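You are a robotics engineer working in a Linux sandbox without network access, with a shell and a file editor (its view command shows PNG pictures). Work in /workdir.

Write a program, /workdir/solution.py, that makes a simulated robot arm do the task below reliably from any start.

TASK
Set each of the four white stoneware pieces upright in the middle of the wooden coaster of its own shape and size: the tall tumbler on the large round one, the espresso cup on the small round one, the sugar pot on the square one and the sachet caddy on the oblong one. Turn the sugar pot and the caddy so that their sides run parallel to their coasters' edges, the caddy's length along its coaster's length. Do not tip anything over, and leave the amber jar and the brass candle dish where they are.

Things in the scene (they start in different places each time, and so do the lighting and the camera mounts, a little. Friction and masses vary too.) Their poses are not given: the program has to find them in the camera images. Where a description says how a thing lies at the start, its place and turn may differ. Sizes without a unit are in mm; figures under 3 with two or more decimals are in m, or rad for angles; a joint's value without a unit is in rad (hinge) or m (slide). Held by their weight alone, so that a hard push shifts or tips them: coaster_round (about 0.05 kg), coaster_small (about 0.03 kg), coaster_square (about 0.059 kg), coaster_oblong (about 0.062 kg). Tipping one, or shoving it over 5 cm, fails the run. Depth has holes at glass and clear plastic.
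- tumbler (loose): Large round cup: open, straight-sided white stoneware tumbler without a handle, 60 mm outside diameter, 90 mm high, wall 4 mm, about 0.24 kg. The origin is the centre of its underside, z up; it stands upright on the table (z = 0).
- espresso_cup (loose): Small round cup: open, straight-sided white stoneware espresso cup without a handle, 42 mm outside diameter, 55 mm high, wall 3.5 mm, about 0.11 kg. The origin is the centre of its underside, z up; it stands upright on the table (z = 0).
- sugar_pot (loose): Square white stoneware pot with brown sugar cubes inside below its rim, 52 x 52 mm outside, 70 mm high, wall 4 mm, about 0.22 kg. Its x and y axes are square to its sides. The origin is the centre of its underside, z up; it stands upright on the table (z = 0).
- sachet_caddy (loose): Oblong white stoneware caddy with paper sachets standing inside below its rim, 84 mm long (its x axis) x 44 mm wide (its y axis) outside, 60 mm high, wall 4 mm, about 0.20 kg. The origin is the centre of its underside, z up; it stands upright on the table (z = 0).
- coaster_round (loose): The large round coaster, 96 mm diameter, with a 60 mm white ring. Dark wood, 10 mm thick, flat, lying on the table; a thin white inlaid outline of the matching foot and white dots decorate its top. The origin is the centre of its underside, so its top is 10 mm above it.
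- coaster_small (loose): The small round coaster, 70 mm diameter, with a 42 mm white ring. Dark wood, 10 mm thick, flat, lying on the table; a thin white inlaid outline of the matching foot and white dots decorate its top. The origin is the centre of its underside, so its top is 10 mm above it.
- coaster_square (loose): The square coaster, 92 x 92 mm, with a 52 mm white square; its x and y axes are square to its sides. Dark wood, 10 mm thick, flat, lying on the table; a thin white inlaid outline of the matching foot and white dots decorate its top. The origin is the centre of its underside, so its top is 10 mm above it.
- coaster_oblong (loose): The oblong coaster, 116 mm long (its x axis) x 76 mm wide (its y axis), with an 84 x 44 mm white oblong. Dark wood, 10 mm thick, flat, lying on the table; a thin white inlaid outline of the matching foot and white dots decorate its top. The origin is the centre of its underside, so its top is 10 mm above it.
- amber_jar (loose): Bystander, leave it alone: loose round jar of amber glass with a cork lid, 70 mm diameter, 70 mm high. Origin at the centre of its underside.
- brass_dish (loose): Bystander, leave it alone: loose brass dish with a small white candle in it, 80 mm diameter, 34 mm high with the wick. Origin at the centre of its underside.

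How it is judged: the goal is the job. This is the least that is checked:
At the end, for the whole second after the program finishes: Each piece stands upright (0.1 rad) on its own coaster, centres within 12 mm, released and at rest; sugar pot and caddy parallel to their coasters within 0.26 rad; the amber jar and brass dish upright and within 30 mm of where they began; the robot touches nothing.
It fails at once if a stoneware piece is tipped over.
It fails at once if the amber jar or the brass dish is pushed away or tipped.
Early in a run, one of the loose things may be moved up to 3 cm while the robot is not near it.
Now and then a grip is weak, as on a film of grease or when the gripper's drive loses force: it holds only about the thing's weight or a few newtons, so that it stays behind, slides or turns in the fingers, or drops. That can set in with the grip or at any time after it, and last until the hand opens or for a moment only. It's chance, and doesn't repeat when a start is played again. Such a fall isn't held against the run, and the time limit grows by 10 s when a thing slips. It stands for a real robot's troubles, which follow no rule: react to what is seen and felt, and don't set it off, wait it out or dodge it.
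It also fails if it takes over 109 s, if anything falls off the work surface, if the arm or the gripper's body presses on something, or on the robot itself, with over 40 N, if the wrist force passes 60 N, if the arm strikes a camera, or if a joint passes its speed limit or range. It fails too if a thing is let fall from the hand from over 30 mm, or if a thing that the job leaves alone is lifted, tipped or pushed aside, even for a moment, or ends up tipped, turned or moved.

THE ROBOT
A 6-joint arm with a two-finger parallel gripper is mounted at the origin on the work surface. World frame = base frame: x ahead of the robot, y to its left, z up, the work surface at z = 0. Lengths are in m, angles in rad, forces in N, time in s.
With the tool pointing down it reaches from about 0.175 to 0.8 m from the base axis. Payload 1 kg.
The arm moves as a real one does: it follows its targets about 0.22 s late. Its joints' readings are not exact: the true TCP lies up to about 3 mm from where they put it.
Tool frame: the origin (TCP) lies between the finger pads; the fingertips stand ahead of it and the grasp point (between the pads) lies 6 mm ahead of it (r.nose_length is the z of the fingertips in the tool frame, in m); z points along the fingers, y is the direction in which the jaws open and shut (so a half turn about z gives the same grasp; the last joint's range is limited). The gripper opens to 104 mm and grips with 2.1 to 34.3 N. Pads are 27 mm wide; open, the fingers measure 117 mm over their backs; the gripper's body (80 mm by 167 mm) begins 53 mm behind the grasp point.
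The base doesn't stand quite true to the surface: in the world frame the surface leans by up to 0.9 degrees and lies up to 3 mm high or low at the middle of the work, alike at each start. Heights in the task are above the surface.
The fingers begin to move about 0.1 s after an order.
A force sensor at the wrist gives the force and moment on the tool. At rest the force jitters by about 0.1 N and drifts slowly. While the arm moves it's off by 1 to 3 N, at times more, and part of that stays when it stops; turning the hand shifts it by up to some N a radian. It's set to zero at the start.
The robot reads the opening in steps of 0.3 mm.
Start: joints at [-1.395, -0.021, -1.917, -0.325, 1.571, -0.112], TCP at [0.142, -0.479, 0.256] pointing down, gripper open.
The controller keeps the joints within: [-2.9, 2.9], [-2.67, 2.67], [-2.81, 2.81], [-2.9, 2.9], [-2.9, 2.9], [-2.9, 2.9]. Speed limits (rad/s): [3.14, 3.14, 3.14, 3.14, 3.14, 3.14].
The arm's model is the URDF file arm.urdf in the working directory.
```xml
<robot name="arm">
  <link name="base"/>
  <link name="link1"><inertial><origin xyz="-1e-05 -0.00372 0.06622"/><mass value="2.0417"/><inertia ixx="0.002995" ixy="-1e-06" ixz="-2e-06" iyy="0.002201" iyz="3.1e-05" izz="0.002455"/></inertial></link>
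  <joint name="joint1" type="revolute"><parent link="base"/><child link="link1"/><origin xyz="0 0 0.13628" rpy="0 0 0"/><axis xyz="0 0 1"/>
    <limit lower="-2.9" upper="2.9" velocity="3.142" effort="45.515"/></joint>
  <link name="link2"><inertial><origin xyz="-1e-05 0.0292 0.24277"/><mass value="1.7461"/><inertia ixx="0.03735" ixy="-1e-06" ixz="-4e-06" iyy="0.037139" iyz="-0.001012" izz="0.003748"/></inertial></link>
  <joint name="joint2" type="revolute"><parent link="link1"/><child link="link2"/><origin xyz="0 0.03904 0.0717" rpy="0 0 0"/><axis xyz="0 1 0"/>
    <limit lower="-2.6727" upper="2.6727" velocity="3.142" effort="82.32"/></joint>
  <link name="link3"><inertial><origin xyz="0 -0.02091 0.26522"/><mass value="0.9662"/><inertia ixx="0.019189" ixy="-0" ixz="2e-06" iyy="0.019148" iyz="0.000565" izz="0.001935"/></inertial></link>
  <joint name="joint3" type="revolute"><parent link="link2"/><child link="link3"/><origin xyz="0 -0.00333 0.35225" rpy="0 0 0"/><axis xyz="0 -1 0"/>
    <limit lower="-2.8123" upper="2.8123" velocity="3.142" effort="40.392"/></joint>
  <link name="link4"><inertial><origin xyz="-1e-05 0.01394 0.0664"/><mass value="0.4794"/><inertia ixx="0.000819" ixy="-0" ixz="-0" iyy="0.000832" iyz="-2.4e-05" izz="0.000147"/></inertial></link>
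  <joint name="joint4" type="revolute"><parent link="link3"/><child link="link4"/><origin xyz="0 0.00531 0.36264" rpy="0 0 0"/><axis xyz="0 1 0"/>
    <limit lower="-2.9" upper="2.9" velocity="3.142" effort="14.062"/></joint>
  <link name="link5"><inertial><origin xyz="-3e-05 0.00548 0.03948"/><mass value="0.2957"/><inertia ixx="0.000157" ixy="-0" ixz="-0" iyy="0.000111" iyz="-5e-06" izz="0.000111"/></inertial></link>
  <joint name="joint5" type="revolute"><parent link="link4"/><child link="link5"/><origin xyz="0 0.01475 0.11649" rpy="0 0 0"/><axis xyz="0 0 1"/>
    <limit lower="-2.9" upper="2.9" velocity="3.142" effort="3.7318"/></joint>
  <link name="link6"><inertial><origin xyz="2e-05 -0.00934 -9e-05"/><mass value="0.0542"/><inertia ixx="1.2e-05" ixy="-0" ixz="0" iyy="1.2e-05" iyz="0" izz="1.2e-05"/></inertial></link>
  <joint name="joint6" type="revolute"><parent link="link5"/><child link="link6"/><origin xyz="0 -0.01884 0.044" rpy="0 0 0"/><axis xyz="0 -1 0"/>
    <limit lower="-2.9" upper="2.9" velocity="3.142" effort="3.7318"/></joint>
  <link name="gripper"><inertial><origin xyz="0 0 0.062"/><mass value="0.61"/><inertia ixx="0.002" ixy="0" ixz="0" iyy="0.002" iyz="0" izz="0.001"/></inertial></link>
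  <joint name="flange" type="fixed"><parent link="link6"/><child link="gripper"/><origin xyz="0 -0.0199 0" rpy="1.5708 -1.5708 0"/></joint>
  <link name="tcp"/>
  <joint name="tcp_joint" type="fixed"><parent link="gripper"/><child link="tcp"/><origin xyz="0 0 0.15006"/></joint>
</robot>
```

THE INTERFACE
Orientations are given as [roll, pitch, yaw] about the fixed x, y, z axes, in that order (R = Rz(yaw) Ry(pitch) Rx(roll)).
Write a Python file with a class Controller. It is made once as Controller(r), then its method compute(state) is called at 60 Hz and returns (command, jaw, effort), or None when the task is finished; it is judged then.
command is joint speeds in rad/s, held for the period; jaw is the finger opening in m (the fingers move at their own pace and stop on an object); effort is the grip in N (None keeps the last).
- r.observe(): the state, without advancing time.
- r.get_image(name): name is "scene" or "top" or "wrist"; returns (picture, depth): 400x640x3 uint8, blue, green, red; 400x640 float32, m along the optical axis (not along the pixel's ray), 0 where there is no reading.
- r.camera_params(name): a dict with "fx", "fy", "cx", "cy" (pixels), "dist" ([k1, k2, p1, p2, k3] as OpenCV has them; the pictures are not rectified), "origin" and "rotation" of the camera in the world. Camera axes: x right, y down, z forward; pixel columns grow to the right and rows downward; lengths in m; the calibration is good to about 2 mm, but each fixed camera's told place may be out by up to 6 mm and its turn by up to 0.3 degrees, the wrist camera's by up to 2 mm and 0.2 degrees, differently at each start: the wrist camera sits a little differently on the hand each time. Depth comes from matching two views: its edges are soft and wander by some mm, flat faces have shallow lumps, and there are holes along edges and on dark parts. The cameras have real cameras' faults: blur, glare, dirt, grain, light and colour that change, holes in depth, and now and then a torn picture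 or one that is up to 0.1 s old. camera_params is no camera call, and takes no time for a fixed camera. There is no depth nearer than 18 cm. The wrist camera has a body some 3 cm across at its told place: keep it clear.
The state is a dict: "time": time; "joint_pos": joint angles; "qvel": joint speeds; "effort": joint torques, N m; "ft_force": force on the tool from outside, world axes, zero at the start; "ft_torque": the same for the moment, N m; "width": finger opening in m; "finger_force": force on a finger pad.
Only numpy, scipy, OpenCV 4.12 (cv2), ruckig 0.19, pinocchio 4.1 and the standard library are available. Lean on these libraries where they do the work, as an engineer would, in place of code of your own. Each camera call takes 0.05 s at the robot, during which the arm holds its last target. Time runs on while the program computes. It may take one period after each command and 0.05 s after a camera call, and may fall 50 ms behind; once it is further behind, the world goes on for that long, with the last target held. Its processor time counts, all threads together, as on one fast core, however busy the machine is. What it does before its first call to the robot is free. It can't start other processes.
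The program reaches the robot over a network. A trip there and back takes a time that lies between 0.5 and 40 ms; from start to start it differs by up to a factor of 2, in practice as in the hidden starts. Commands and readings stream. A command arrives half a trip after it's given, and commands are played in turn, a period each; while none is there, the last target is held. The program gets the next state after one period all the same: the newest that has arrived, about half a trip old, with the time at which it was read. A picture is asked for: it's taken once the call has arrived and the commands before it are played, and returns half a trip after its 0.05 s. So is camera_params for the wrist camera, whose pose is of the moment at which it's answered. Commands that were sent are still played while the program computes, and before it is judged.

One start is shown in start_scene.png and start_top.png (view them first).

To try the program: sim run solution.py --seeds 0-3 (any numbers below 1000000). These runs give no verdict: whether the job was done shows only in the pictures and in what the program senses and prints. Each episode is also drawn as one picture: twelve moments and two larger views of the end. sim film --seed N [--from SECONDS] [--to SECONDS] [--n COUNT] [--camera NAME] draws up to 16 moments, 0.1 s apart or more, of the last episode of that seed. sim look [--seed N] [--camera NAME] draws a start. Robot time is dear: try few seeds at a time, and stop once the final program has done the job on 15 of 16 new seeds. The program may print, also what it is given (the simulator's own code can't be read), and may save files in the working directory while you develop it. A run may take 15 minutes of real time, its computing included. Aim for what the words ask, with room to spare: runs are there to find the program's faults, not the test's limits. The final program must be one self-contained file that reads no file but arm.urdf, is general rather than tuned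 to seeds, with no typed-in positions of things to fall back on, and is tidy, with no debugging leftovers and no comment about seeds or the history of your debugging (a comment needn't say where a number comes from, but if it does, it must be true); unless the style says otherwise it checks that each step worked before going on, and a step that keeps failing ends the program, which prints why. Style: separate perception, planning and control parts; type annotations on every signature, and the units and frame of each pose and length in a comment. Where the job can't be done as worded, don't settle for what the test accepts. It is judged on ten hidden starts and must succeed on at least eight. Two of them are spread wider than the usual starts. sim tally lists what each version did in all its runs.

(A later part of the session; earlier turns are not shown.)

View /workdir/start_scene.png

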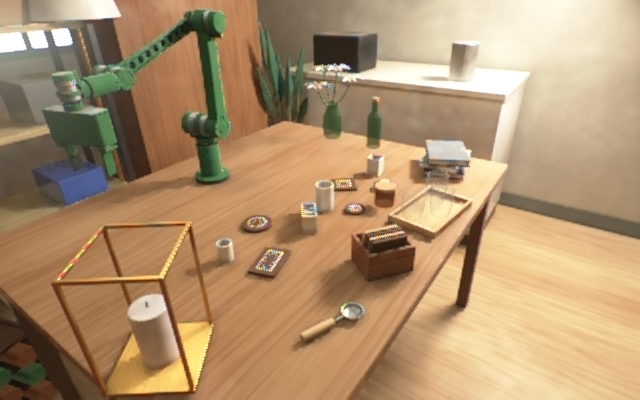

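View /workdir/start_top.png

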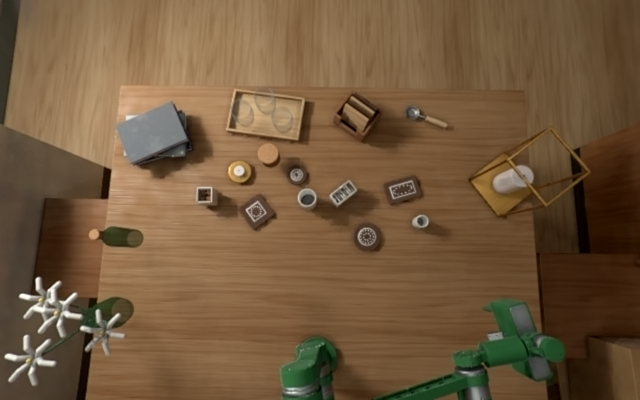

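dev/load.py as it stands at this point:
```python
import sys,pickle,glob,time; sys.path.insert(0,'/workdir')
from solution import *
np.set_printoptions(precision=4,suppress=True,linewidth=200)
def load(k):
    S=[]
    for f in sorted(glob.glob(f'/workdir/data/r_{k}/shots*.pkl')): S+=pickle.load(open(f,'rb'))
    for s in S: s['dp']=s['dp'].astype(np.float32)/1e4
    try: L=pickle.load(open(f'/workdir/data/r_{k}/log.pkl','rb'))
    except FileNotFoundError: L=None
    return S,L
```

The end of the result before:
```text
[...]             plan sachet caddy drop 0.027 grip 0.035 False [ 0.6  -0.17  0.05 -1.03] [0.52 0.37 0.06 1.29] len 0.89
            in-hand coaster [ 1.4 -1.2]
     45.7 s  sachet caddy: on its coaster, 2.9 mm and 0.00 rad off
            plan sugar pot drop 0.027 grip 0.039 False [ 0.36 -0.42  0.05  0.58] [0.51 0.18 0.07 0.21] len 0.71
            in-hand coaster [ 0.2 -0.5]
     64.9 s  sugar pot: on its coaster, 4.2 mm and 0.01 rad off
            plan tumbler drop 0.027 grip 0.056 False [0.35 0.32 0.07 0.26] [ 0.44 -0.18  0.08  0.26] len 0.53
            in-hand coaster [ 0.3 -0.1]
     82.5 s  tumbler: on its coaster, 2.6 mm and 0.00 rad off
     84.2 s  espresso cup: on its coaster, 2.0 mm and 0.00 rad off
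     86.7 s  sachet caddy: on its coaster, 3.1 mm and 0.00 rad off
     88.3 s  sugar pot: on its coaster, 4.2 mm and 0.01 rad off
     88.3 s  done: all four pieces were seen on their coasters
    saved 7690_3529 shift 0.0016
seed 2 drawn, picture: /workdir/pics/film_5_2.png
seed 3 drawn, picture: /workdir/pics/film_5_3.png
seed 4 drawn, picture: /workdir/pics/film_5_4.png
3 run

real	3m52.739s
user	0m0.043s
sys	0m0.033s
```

View /workdir/pics/film_5_4.png

```bash
cd /workdir; export OMP_NUM_THREADS=1; cat > dev/t4.py <<'EOF'
from load import *
S,L=load(sys.argv[1]); a,b=float(sys.argv[2]),float(sys.argv[3]); n=int(sys.argv[4])
np.set_printoptions(precision=1)
for st,p,j,m,tg in [l for l in L if a<=l[0]['time']<=b][::n]:
    print('%.2f'%st['time'],p*[1000,1000,1000,57.3],(m-p)*[1000,1000,1000,1000],'jaw %.0f %.1f ff %.1f'%(j*1000,st['width']*1000,st['finger_force']),st['ft_force'],(st['joint_pos']-tg)*1000)
EOF
python3 dev/t4.py 7690_3529 45.5 66 12
```

```bash
cd /workdir; export OMP_NUM_THREADS=1; cat > dev/t5.py <<'EOF'
from load import *
np.set_printoptions(precision=2)
for k in sys.argv[1:]:
    S,L=load(k); arm=Arm(); W=[s for s in S if s['name']=='wrist' and s['cam']]
    lens=Lens(W[0]['cam'],(400,640)); m=WristMount(lens,W[0]['cam'],arm.tool(W[0]['st']['joint_pos']))
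    sv=[s for s in W if s['pose'][2]>0.3]
    for s in sv:
        m.calibrate(s['dp']); print(k,round(s['t'],1),sorted(t.shape.name for t in detect(View(s['dp'],lens,m.corrected(s['cam'])))))
    print('mount',np.percentile(m.errors,[10,50,90])*1000,len(m.errors))
    w=None
    for s in S:
        if s['jaw']==0 and s['pose'][2]<0.2 and s['name']=='wrist':
            if w is None:
                sh=min(PIECES,key=lambda p:abs(p.width-s['st']['width']-.0005)); g=next(grips(sh)); w=GripWatch(s['im'],lens.project(m.in_camera(g.near_rim))); R=[]
            else:
                l=cv2.matchTemplate(level_edges(s['im'][w.window]),w.template,cv2.TM_CCOEFF_NORMED)[:,0]
                R.append((l.argmax()-25,l[22:29].max(),np.r_[l[:21],l[30:]].max()))
        elif w is not None:
            R=np.array(R).reshape(-1,3); print('  ',sh.name,'shift',R[:,0].astype(int),'min like %.2f'%R[:,1].min(),'min margin %.2f'%(R[:,1]-R[:,2]).min()); w=None
EOF
python3 dev/t5.py a 7687_2161 7688_6260 7690_3529
```

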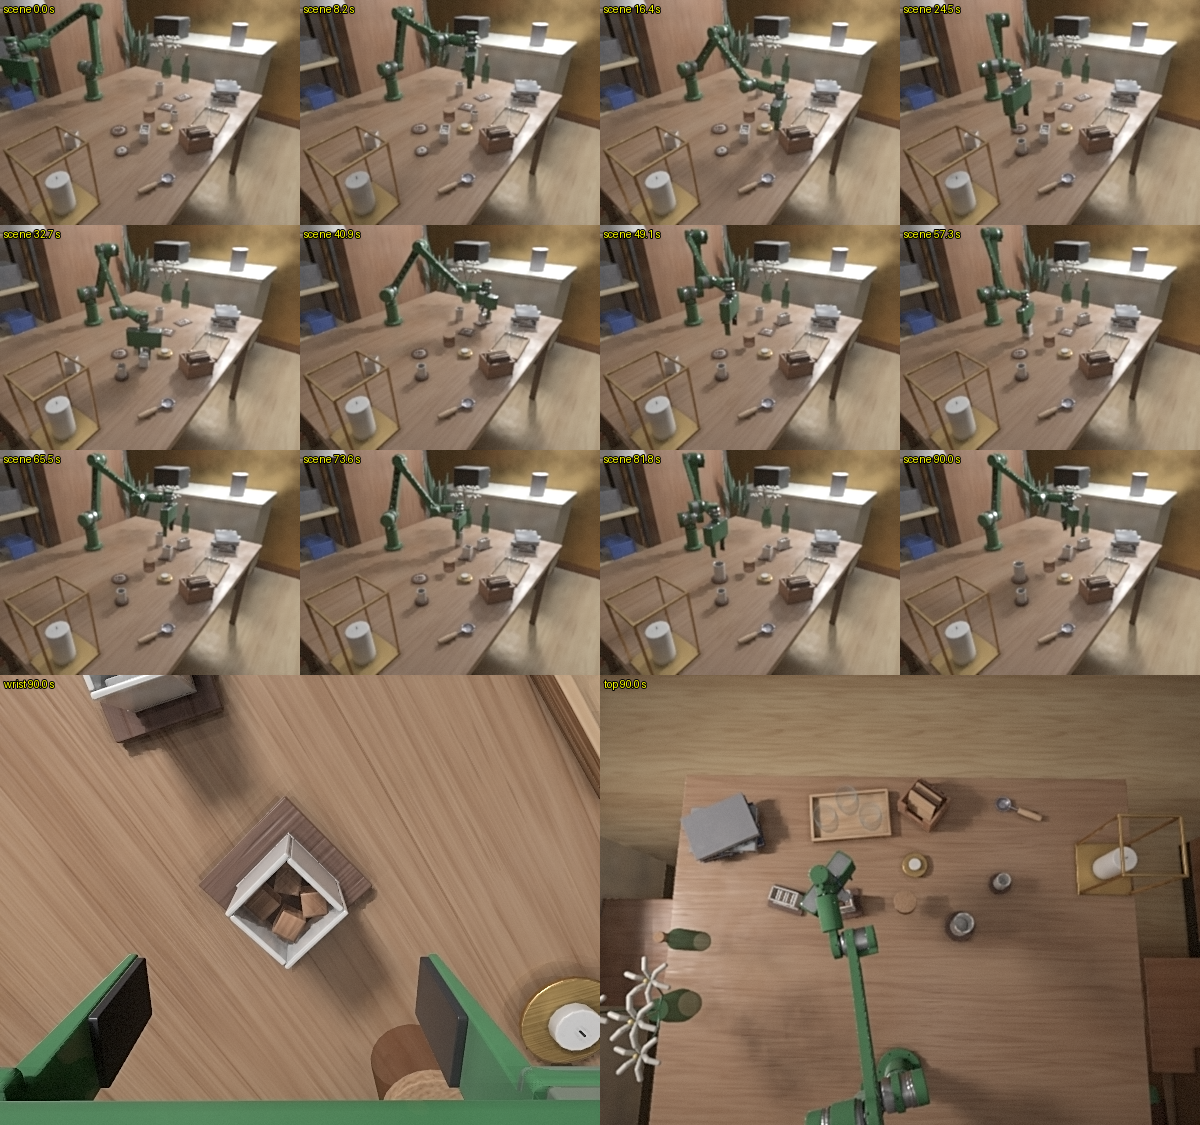

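```text
45.54 [521.1 363.8 179.6  73.4] [0. 0. 0. 0.] jaw 104 103.8 ff 0.0 [2.1 0.5 0. ] [0. 0. 0. 0. 0. 0.]
46.28 [522.2 350.4 179.8  69.3] [-1.1 13.5  0.3 71.2] jaw 104 103.8 ff 0.0 [ 1.8  0.5 -0.2] [ 19.5  16.8  25.1   8.3  -0.  -51.6]
46.48 [523.  294.2 179.9  51.6] [ -2.4  59.8   1.3 317. ] jaw 104 103.8 ff 0.0 [2.3 1.5 0.4] [  89.2   72.9  105.    30.5   -0.9 -227.7]
46.68 [515.7 222.5 179.9  27.9] [  6.7  84.1   1.5 472.1] jaw 104 103.8 ff 0.0 [ 1.3  2.5 -0.1] [ 131.4  110.   149.4   37.8   -2.4 -340.7]
46.88 [507.2 182.6 180.   14. ] [ 12.4  55.7   1.9 340.4] jaw 104 103.8 ff 0.0 [ 3.4  0.4 -0.5] [  92.8   81.   106.1   23.1   -7.3 -247.6]
47.08 [506.  178.1 180.   12.4] [  5.3  16.5   1.8 106.1] jaw 104 103.8 ff 0.0 [ 1.4 -0.2 -0.3] [ 29.   24.7  34.5   7.4  -5.1 -77.1]
47.28 [506.  178.1 180.   12.4] [ 1.6  3.1  1.4 20.6] jaw 104 103.8 ff 0.0 [ 1.4 -0.3  0.1] [  6.1   4.1   8.3   1.9  -3.  -14.5]
47.48 [506.  178.1 180.   12.4] [0.4 0.8 0.5 4. ] jaw 104 103.8 ff 0.0 [ 1.5 -0.5  0. ] [ 1.7  0.6  2.   0.5 -1.2 -2.3]
48.00 [506.5 177.  180.2  12.4] [-0.5  1.3 -0.  -0.8] jaw 104 103.8 ff 0.0 [ 1.6 -0.2  0. ] [ 2.7 -0.1 -0.3 -0.5 -0.2  3.5]
48.20 [518.9 140.2 180.1  13.7] [-12.5  37.2  -0.  -17. ] jaw 104 103.8 ff 0.0 [ 1.3 -0.2  0.1] [72.6 -2.1 -3.3 -1.1  0.7 89.6]
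48.40 [537.2  53.  180.1  16.6] [-20.8  92.9  -0.1 -47.4] jaw 104 103.8 ff 0.0 [ 1.2  0.6 -0.8] [176.4  -7.5 -10.4  -2.7  -0.3 223.8]
48.60 [540.5 -44.1 180.1  19.7] [ -6.9 115.9   0.3 -60.3] jaw 104 103.8 ff 0.0 [ 1.   0.7 -0.9] [215.  -10.5 -12.8  -3.3  -1.4 275.3]
48.80 [ 526.3 -140.4  180.1   22.8] [ 14.1 119.3   0.3 -63.5] jaw 104 103.8 ff 0.0 [2.7 0.7 0.3] [221.6 -11.2 -12.9  -3.4  -1.6 285.1]
49.00 [ 495.2 -232.8  180.1   25.9] [ 35.3 115.7   0.3 -60.2] jaw 104 103.8 ff 0.0 [ 3.9 -0.8 -0.2] [221.9 -11.9 -13.1  -3.5  -1.5 282.2]
49.20 [ 448.2 -318.3  180.    29. ] [ 55.4 107.9   0.3 -59.6] jaw 104 103.8 ff 0.0 [ 2.1 -0.   0.6] [221.4 -12.7 -13.4  -3.6  -1.2 281. ]
49.40 [ 391.  -389.8  180.    31.9] [ 69.4  92.1   0.3 -56. ] jaw 104 103.8 ff 0.0 [2.1 0.2 1.1] [209.4 -12.7 -12.9  -3.4  -0.8 265.5]
49.60 [ 360.2 -419.8  180.    33.2] [ 45.2  47.3   0.4 -37.4] jaw 104 103.8 ff 0.0 [ 2.6 -1.  -0.7] [118.7  -8.9  -8.9  -2.6  -1.9 156.2]
49.80 [ 358.6 -421.3  180.    33.3] [10.6 11.3  0.3 -9.3] jaw 104 103.8 ff 0.0 [1.7 0.5 0.3] [28.5 -4.8 -5.1 -1.5 -2.6 37.8]
50.00 [ 358.6 -421.3  180.    33.3] [ 1.3  2.1  0.2 -1.2] jaw 104 103.8 ff 0.0 [ 1.8 -0.1  0. ] [ 4.4 -2.2 -2.4 -0.6 -0.6  5.6]
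50.20 [ 358.6 -421.3  180.    33.3] [0.8 1.  0.  1.4] jaw 104 103.8 ff 0.0 [ 1.8 -0.2  0.1] [ 1.6 -0.7 -0.8 -0.3  1.7  0.3]
51.00 [ 357.1 -421.4  171.5   33.3] [ 1.4  0.1  8.4 -0.9] jaw 72 97.5 ff 0.0 [ 2.4  0.1 -0.4] [  2.1 -11.   13.6  24.6   0.5   3. ]
51.20 [ 356.9 -421.5  131.7   33.3] [ 0.4 -2.1 40.9 -3. ] jaw 72 72.6 ff 0.0 [ 2.2  0.4 -0.1] [ -1.6 -67.7  47.1 110.5   0.4   1.5]
51.40 [ 356.9 -421.5   87.7   33.3] [-0.6 -2.6 51.8 -4.2] jaw 72 72.1 ff 0.0 [2.2 0.1 0.1] [  -3.7 -101.9   44.1  144.2    0.4    0.6]
51.60 [ 356.9 -421.5   48.    33.3] [-0.7 -2.8 49.4 -4.4] jaw 72 72.1 ff 0.0 [ 2.5 -0.2 -0.3] [  -4.1 -110.4   26.6  136.1    0.4    0.4]
51.80 [ 356.9 -421.5   39.    33.3] [-1.2 -2.2 19.9 -4.5] jaw 72 72.1 ff 0.0 [ 2.  -0.2  0.4] [ -4.2 -46.7   8.6  56.7   0.4   0.4]
52.00 [ 356.9 -421.5   39.    33.3] [-1.4 -1.9  4.1 -4.5] jaw 72 72.1 ff 0.0 [ 2.1  0.2 -0.2] [-4.2 -9.2  2.5 12.   0.4  0.3]
52.20 [ 356.9 -421.5   39.    33.3] [-1.5 -1.8  1.  -4.4] jaw 72 72.1 ff 0.0 [ 2.2  0.1 -0.1] [-4.2 -1.7  1.1  2.1  0.4  0.3]
52.40 [ 356.9 -421.5   39.    33.3] [-1.6 -1.7  0.4 -4.4] jaw 59 72.1 ff 0.0 [ 2.  -0.  -0.1] [-4.2 -0.3  0.6  0.4  0.4  0.3]
52.60 [ 356.9 -421.5   39.    33.3] [-1.6 -1.6  0.1 -4.4] jaw 40 56.7 ff 0.0 [ 1.9 -0.  -0.2] [-4.2  0.   0.4  0.1  0.4  0.3]
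52.80 [ 356.9 -421.5   39.    33.3] [-1.6 -1.6  0.1 -4.4] jaw 40 51.8 ff 25.0 [ 2.2 -0.4  0.4] [-4.2  0.1  0.3  0.   0.4  0.3]
53.00 [ 356.9 -421.5   39.    33.3] [-1.6 -1.6  0.1 -4.4] jaw 0 51.8 ff 25.0 [ 2.2 -0.2  0.3] [-4.2  0.1  0.3 -0.   0.4  0.3]
53.27 [ 356.9 -421.5   44.6   33.3] [-1.7 -1.6 -5.5 -4.5] jaw 0 51.8 ff 25.0 [ 2.  -0.2  0.2] [ -4.2  13.9  -0.7 -14.8   0.4   0.3]
53.53 [ 356.9 -421.5   53.8   33.3] [ -2.5  -0.2 -10.9  -4.5] jaw 0 51.8 ff 25.0 [ 1.8 -0.  -1.8] [ -4.2  23.7  -3.8 -22.    0.5   0.3]
53.73 [ 356.9 -421.5   54.    33.3] [-2.4 -0.5 -3.8 -4.4] jaw 0 51.8 ff 25.0 [ 2.3  0.4 -2.6] [-4.2  6.9 -2.7 -6.4  0.4  0.2]
53.93 [ 356.9 -421.5   54.    33.3] [-1.9 -1.1 -0.9 -4.4] jaw 0 51.8 ff 25.0 [ 2.3  0.1 -2.2] [-4.2  1.4 -0.8 -1.   0.5  0.2]
54.20 [ 356.6 -416.1   54.    33.1] [-1.4 -6.7 -0.2 -0.7] jaw 0 51.8 ff 25.0 [ 1.9  0.1 -2.6] [-9.3  8.6 14.1  6.   0.5 -8.5]
54.47 [ 355.3 -389.3   54.    32.1] [ -0.3 -26.8   0.6  11.6] jaw 0 51.8 ff 25.0 [ 2.1 -0.5 -1.9] [-29.2  37.7  65.2  26.5  -0.5 -40.7]
54.73 [ 353.4 -351.1   54.    30.7] [  0.3 -36.    0.2  14.5] jaw 0 51.8 ff 25.0 [ 0.9  0.6 -1.9] [-43.   51.2  84.6  34.    1.5 -57.5]
54.99 [ 351.4 -313.1   54.    29.2] [  0.1 -35.    0.4  13.3] jaw 0 51.8 ff 25.0 [ 1.3  0.  -1.9] [-47.4  46.8  75.3  28.7   1.7 -60.6]
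55.19 [ 349.5 -275.4   54.    27.8] [  1.4 -43.8   0.5  23.2] jaw 0 51.8 ff 25.0 [ 2.2 -1.1 -3.2] [-62.3  58.5  90.8  32.1  -0.8 -85.5]
55.46 [ 347.7 -238.    54.    26.4] [  2.1 -40.8   0.5  24. ] jaw 0 51.8 ff 25.0 [ 1.1 -0.9 -2.2] [-65.5  53.   78.5  25.2   1.7 -89.4]
55.73 [ 345.8 -201.    54.    25. ] [  2.3 -37.5   0.4  20.9] jaw 0 51.8 ff 25.0 [ 2.5  0.4 -1.7] [-68.4  46.7  65.4  18.8   3.8 -89.2]
55.99 [ 343.9 -164.4   54.    23.6] [  1.9 -34.5   0.4  16.8] jaw 0 51.8 ff 25.0 [ 2.2  1.3 -2.6] [-70.   39.4  52.5  13.2   1.5 -86.8]
56.25 [ 342.1 -128.3   54.    22.2] [  1.4 -34.6   0.6  11. ] jaw 0 51.8 ff 25.0 [ 2.6  0.3 -2.6] [-78.5  33.9  43.2   8.7   1.5 -89.5]
56.45 [340.3 -92.6  54.   20.9] [  2.  -42.7   0.6  19. ] jaw 0 51.8 ff 25.0 [ 2.4 -1.3 -3.3] [-104.9   36.7   44.4    7.     2.  -123.8]
56.72 [338.5 -57.3  54.   19.5] [  2.1 -39.6   0.5  20.9] jaw 0 51.8 ff 25.0 [ 2.2 -0.9 -2.9] [-104.9   26.6   31.1    3.6    0.8 -125.7]
56.98 [336.8 -22.2  54.   18.2] [  2.4 -36.    0.5  19.5] jaw 0 51.8 ff 25.0 [ 1.5 -0.4 -2.6] [-101.8   15.8   18.6    1.8    1.8 -121.3]
57.25 [335.   12.6  54.   16.9] [  2.5 -32.8   0.5  14.9] jaw 0 51.8 ff 25.0 [ 1.7  0.5 -1.4] [ -98.2    5.3    7.5    1.     4.  -113. ]
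57.52 [333.6  47.5  54.   15.6] [  2.2 -32.    0.5   9.4] jaw 0 51.8 ff 25.0 [ 1.6 -0.9 -1.6] [ -97.3   -5.1   -3.1    0.6    3.  -106.6]
57.72 [349.7  79.7  54.   15. ] [-15.3 -39.    0.2   4.9] jaw 0 51.8 ff 25.0 [ 1.  -0.6 -2.3] [-112.8  -59.   -63.3   -4.9   -0.6 -117.6]
57.98 [377.4 107.4  54.   15. ] [-27.8 -32.2   0.6  -4.3] jaw 0 51.8 ff 25.0 [ 1.7 -0.8 -2.8] [ -79.7  -85.5 -102.9  -19.1    1.2  -75.4]
58.25 [404.  134.   54.1  15. ] [-26.2 -29.2   0.9  -7.9] jaw 0 51.8 ff 25.0 [ 0.6 -0.3 -2.9] [ -60.9  -76.5 -101.5  -27.5    0.4  -53. ]
58.52 [417.  147.   59.5  15. ] [-12.5 -15.9  -3.1 -10.2] jaw 0 51.8 ff 25.0 [ 2.6 -0.2 -1.7] [-31.7 -24.9 -54.3 -32.2   2.8 -21.5]
58.72 [418.2 148.2  60.3  15. ] [-3.8 -5.7 -1.4 -5.5] jaw 0 51.8 ff 25.0 [ 2.4  0.4 -1.6] [-11.5  -6.8 -18.  -12.6   1.5  -6. ]
58.98 [426.4 156.4  64.5  15. ] [-6.4 -8.8 -3.6 -5.6] jaw 0 51.8 ff 25.0 [ 1.3 -0.3 -2.3] [-16.5  -7.8 -28.9 -20.6   1.  -10.9]
59.18 [439.1 168.9  65.5  15. ] [-12.4 -15.9  -1.8  -6.1] jaw 0 51.8 ff 25.0 [ 1.2  0.1 -2.2] [-26.9 -30.7 -53.5 -22.7  -1.2 -20.8]
59.45 [453.8 179.   66.   14.8] [-14.6 -12.5  -0.7  -0.8] jaw 0 51.8 ff 25.0 [ 1.2  0.4 -2.3] [-18.4 -35.8 -56.8 -20.7   1.5 -17.6]
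59.72 [471.6 180.8  66.2  14. ] [-16.6  -4.   -0.2   8.6] jaw 0 51.8 ff 25.0 [ 1.7  0.5 -1.9] [ -0.  -34.1 -53.6 -19.5   1.9  -8.6]
59.98 [489.5 179.6  66.2  13. ] [-16.1   0.5   0.1  13.4] jaw 0 51.8 ff 25.0 [ 2.1 -0.4 -2.1] [  8.4 -30.4 -47.9 -17.9   0.8  -5. ]
60.25 [504.6 178.4  66.2  12.2] [-11.6  -1.4   0.    6.2] jaw 0 51.8 ff 25.0 [ 1.7 -0.1 -2.2] [  2.4 -23.  -37.1 -14.1   0.5  -3.7]
60.45 [506.2 178.2  66.2  12.2] [-3.2 -2.3  0.  -1.4] jaw 0 51.8 ff 25.0 [ 1.4 -0.1 -1.7] [ -2.6  -7.7 -12.5  -4.9  -0.7  -1.1]
60.65 [506.2 178.2  66.2  12.2] [ 0.  -2.2 -0.1 -3.8] jaw 0 51.8 ff 25.0 [ 1.7 -0.3 -2.1] [-3.8 -1.3 -2.3 -0.8 -0.6 -0. ]
61.11 [506.5 177.1  66.1  12.1] [ 0.4 -0.8  0.  -2.4] jaw 0 51.8 ff 25.0 [ 1.6 -0.5 -2.2] [-1.7  0.2  0.6  0.4  0.3  0.7]
61.31 [506.4 177.7  65.6  12.2] [ 0.7 -1.3  0.5 -3.9] jaw 0 51.8 ff 25.0 [ 1.7 -0.4 -2.1] [-2.8 -1.   0.8  1.7  0.3  1.1]
61.51 [506.4 177.7  59.4  12.2] [ 0.5 -0.5  5.9 -1.8] jaw 0 51.8 ff 25.0 [ 1.6 -1.1 -2. ] [ -1.4 -13.9   3.5  17.8   0.6   0.5]
61.71 [506.4 177.7  53.4  12.2] [ 1.3  0.1  7.8 -0.7] jaw 0 51.8 ff 25.0 [ 2.5 -0.5 -1.6] [ -0.5 -17.    5.4  20.7   0.6   0.3]
61.91 [506.4 177.7  52.7  12.2] [ 0.9  0.2  2.8 -0.4] jaw 0 51.8 ff 25.0 [ 2.  -0.1 -2.2] [-0.2 -5.4  3.2  7.7  0.7  0.2]
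62.11 [506.4 177.7  50.3  12.2] [ 0.6  0.2  2.9 -0.2] jaw 0 51.8 ff 25.0 [ 1.7  0.2 -2.1] [-0.1 -6.   2.4  7.7  0.7  0.1]
62.31 [506.4 177.7  47.9  12.2] [ 0.5  0.2  3.  -0.2] jaw 0 51.8 ff 25.0 [ 1.6 -0.5 -2.2] [-0.1 -6.7  2.1  8.4  0.7  0.1]
62.51 [506.4 177.7  45.5  12.2] [ 0.4  0.2  3.  -0.2] jaw 0 51.8 ff 25.0 [ 1.7 -0.5 -2. ] [-0.1 -6.8  1.9  8.5  0.7  0.1]
62.71 [507.4 178.1  48.3  12.4] [ 0.5  0.3 -0.  -0.9] jaw 60 51.8 ff 25.0 [-0.6 -1.4  6.3] [-0.4  1.4 -1.8 -8.6  1.9  0.5]
62.91 [507.4 178.1  48.3  12.4] [-0.5  0.1 -1.1 -0.1] jaw 72 62.2 ff 0.0 [ 1.6 -0.6  0. ] [-0.2  1.9 -1.4 -2.6  1.3 -0.1]
63.11 [507.4 178.1  48.3  12.4] [-0.2  0.1 -0.9  0.2] jaw 72 71.8 ff 0.0 [ 1.5 -0.6  0.1] [-0.2  1.9  0.2 -0.5  0.9 -0.3]
63.31 [507.4 178.1  55.5  12.4] [ 0.   0.1 -7.9  0.2] jaw 72 72.1 ff 0.0 [ 1.6 -0.7  0.3] [ -0.1  20.1  -1.1 -19.9   0.8  -0.3]
63.51 [507.4 178.1  93.7  12.4] [ -0.3  -0.  -38.6   0.2] jaw 72 72.1 ff 0.0 [ 1.5 -0.5 -0.3] [  -0.1   91.3  -17.3 -105.4    0.8   -0.3]
63.71 [507.4 178.1 137.7  12.4] [  0.7   0.2 -51.2   0.2] jaw 72 72.1 ff 0.0 [ 1.6 -0.3 -0.2] [  -0.1  109.9  -37.6 -146.5    0.7   -0.3]
63.91 [507.4 178.1 174.4  12.4] [  1.3   0.4 -46.3   0.2] jaw 72 72.1 ff 0.0 [ 1.6 -0.1  1.2] [  -0.1   86.8  -47.4 -134.3    0.7   -0.2]
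64.11 [507.4 178.1 180.   12.4] [  1.5   0.4 -15.6   0.1] jaw 104 72.1 ff 0.0 [ 1.   0.3 -0.1] [ -0.1  28.9 -17.1 -48.6   0.8  -0.3]
64.31 [507.4 178.1 180.   12.4] [ 0.5  0.2 -3.   0.2] jaw 104 89.9 ff 0.0 [ 1.5 -0.1 -0.1] [-0.1  6.1 -2.7 -9.3  0.7 -0.2]
64.51 [507.4 178.1 180.   12.4] [ 0.2  0.1 -0.8 -0. ] jaw 104 103.6 ff 0.0 [ 2.1 -0.2 -0.2] [-0.1  1.9  0.1 -1.2  0.7 -0.1]
65.45 [508.7 172.3 180.1  12.4] [-1.   5.9  0.1 -0.7] jaw 104 103.8 ff 0.0 [ 1.8 -0.2 -0.1] [11.1  2.4  3.   0.5  0.4 11.8]
65.65 [515.6 115.9 180.   12.8] [-6.6 57.8  1.4 -1.4] jaw 104 103.8 ff 0.0 [ 1.9 -0.3 -0.7] [109.7  22.1  29.    4.7   0.  111.1]
65.85 [512.6  16.  180.   13.5] [  2.7 109.4   1.3 -11.3] jaw 104 103.8 ff 0.0 [1.5 1.4 0.6] [211.8  44.3  54.    7.9  -2.  223.1]
```

```text
a 1.7 ['espresso cup', 'large round coaster', 'square coaster', 'sugar pot']
a 3.4 ['espresso cup', 'large round coaster', 'small round coaster', 'square coaster', 'sugar pot']
a 5.1 ['espresso cup', 'oblong coaster', 'sachet caddy', 'small round coaster', 'sugar pot', 'tumbler']
a 6.6 ['oblong coaster', 'small round coaster', 'tumbler']
Traceback (most recent call last):
  File "/workdir/dev/t5.py", line 9, in <module>
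    print('mount',np.percentile(m.errors,[10,50,90])*1000,len(m.errors))
                  ~~~~~~~~~~~~~^^^^^^^^^^^^^^^^^^^^^
IndexError: index -1 is out of bounds for axis 0 with size 0
```

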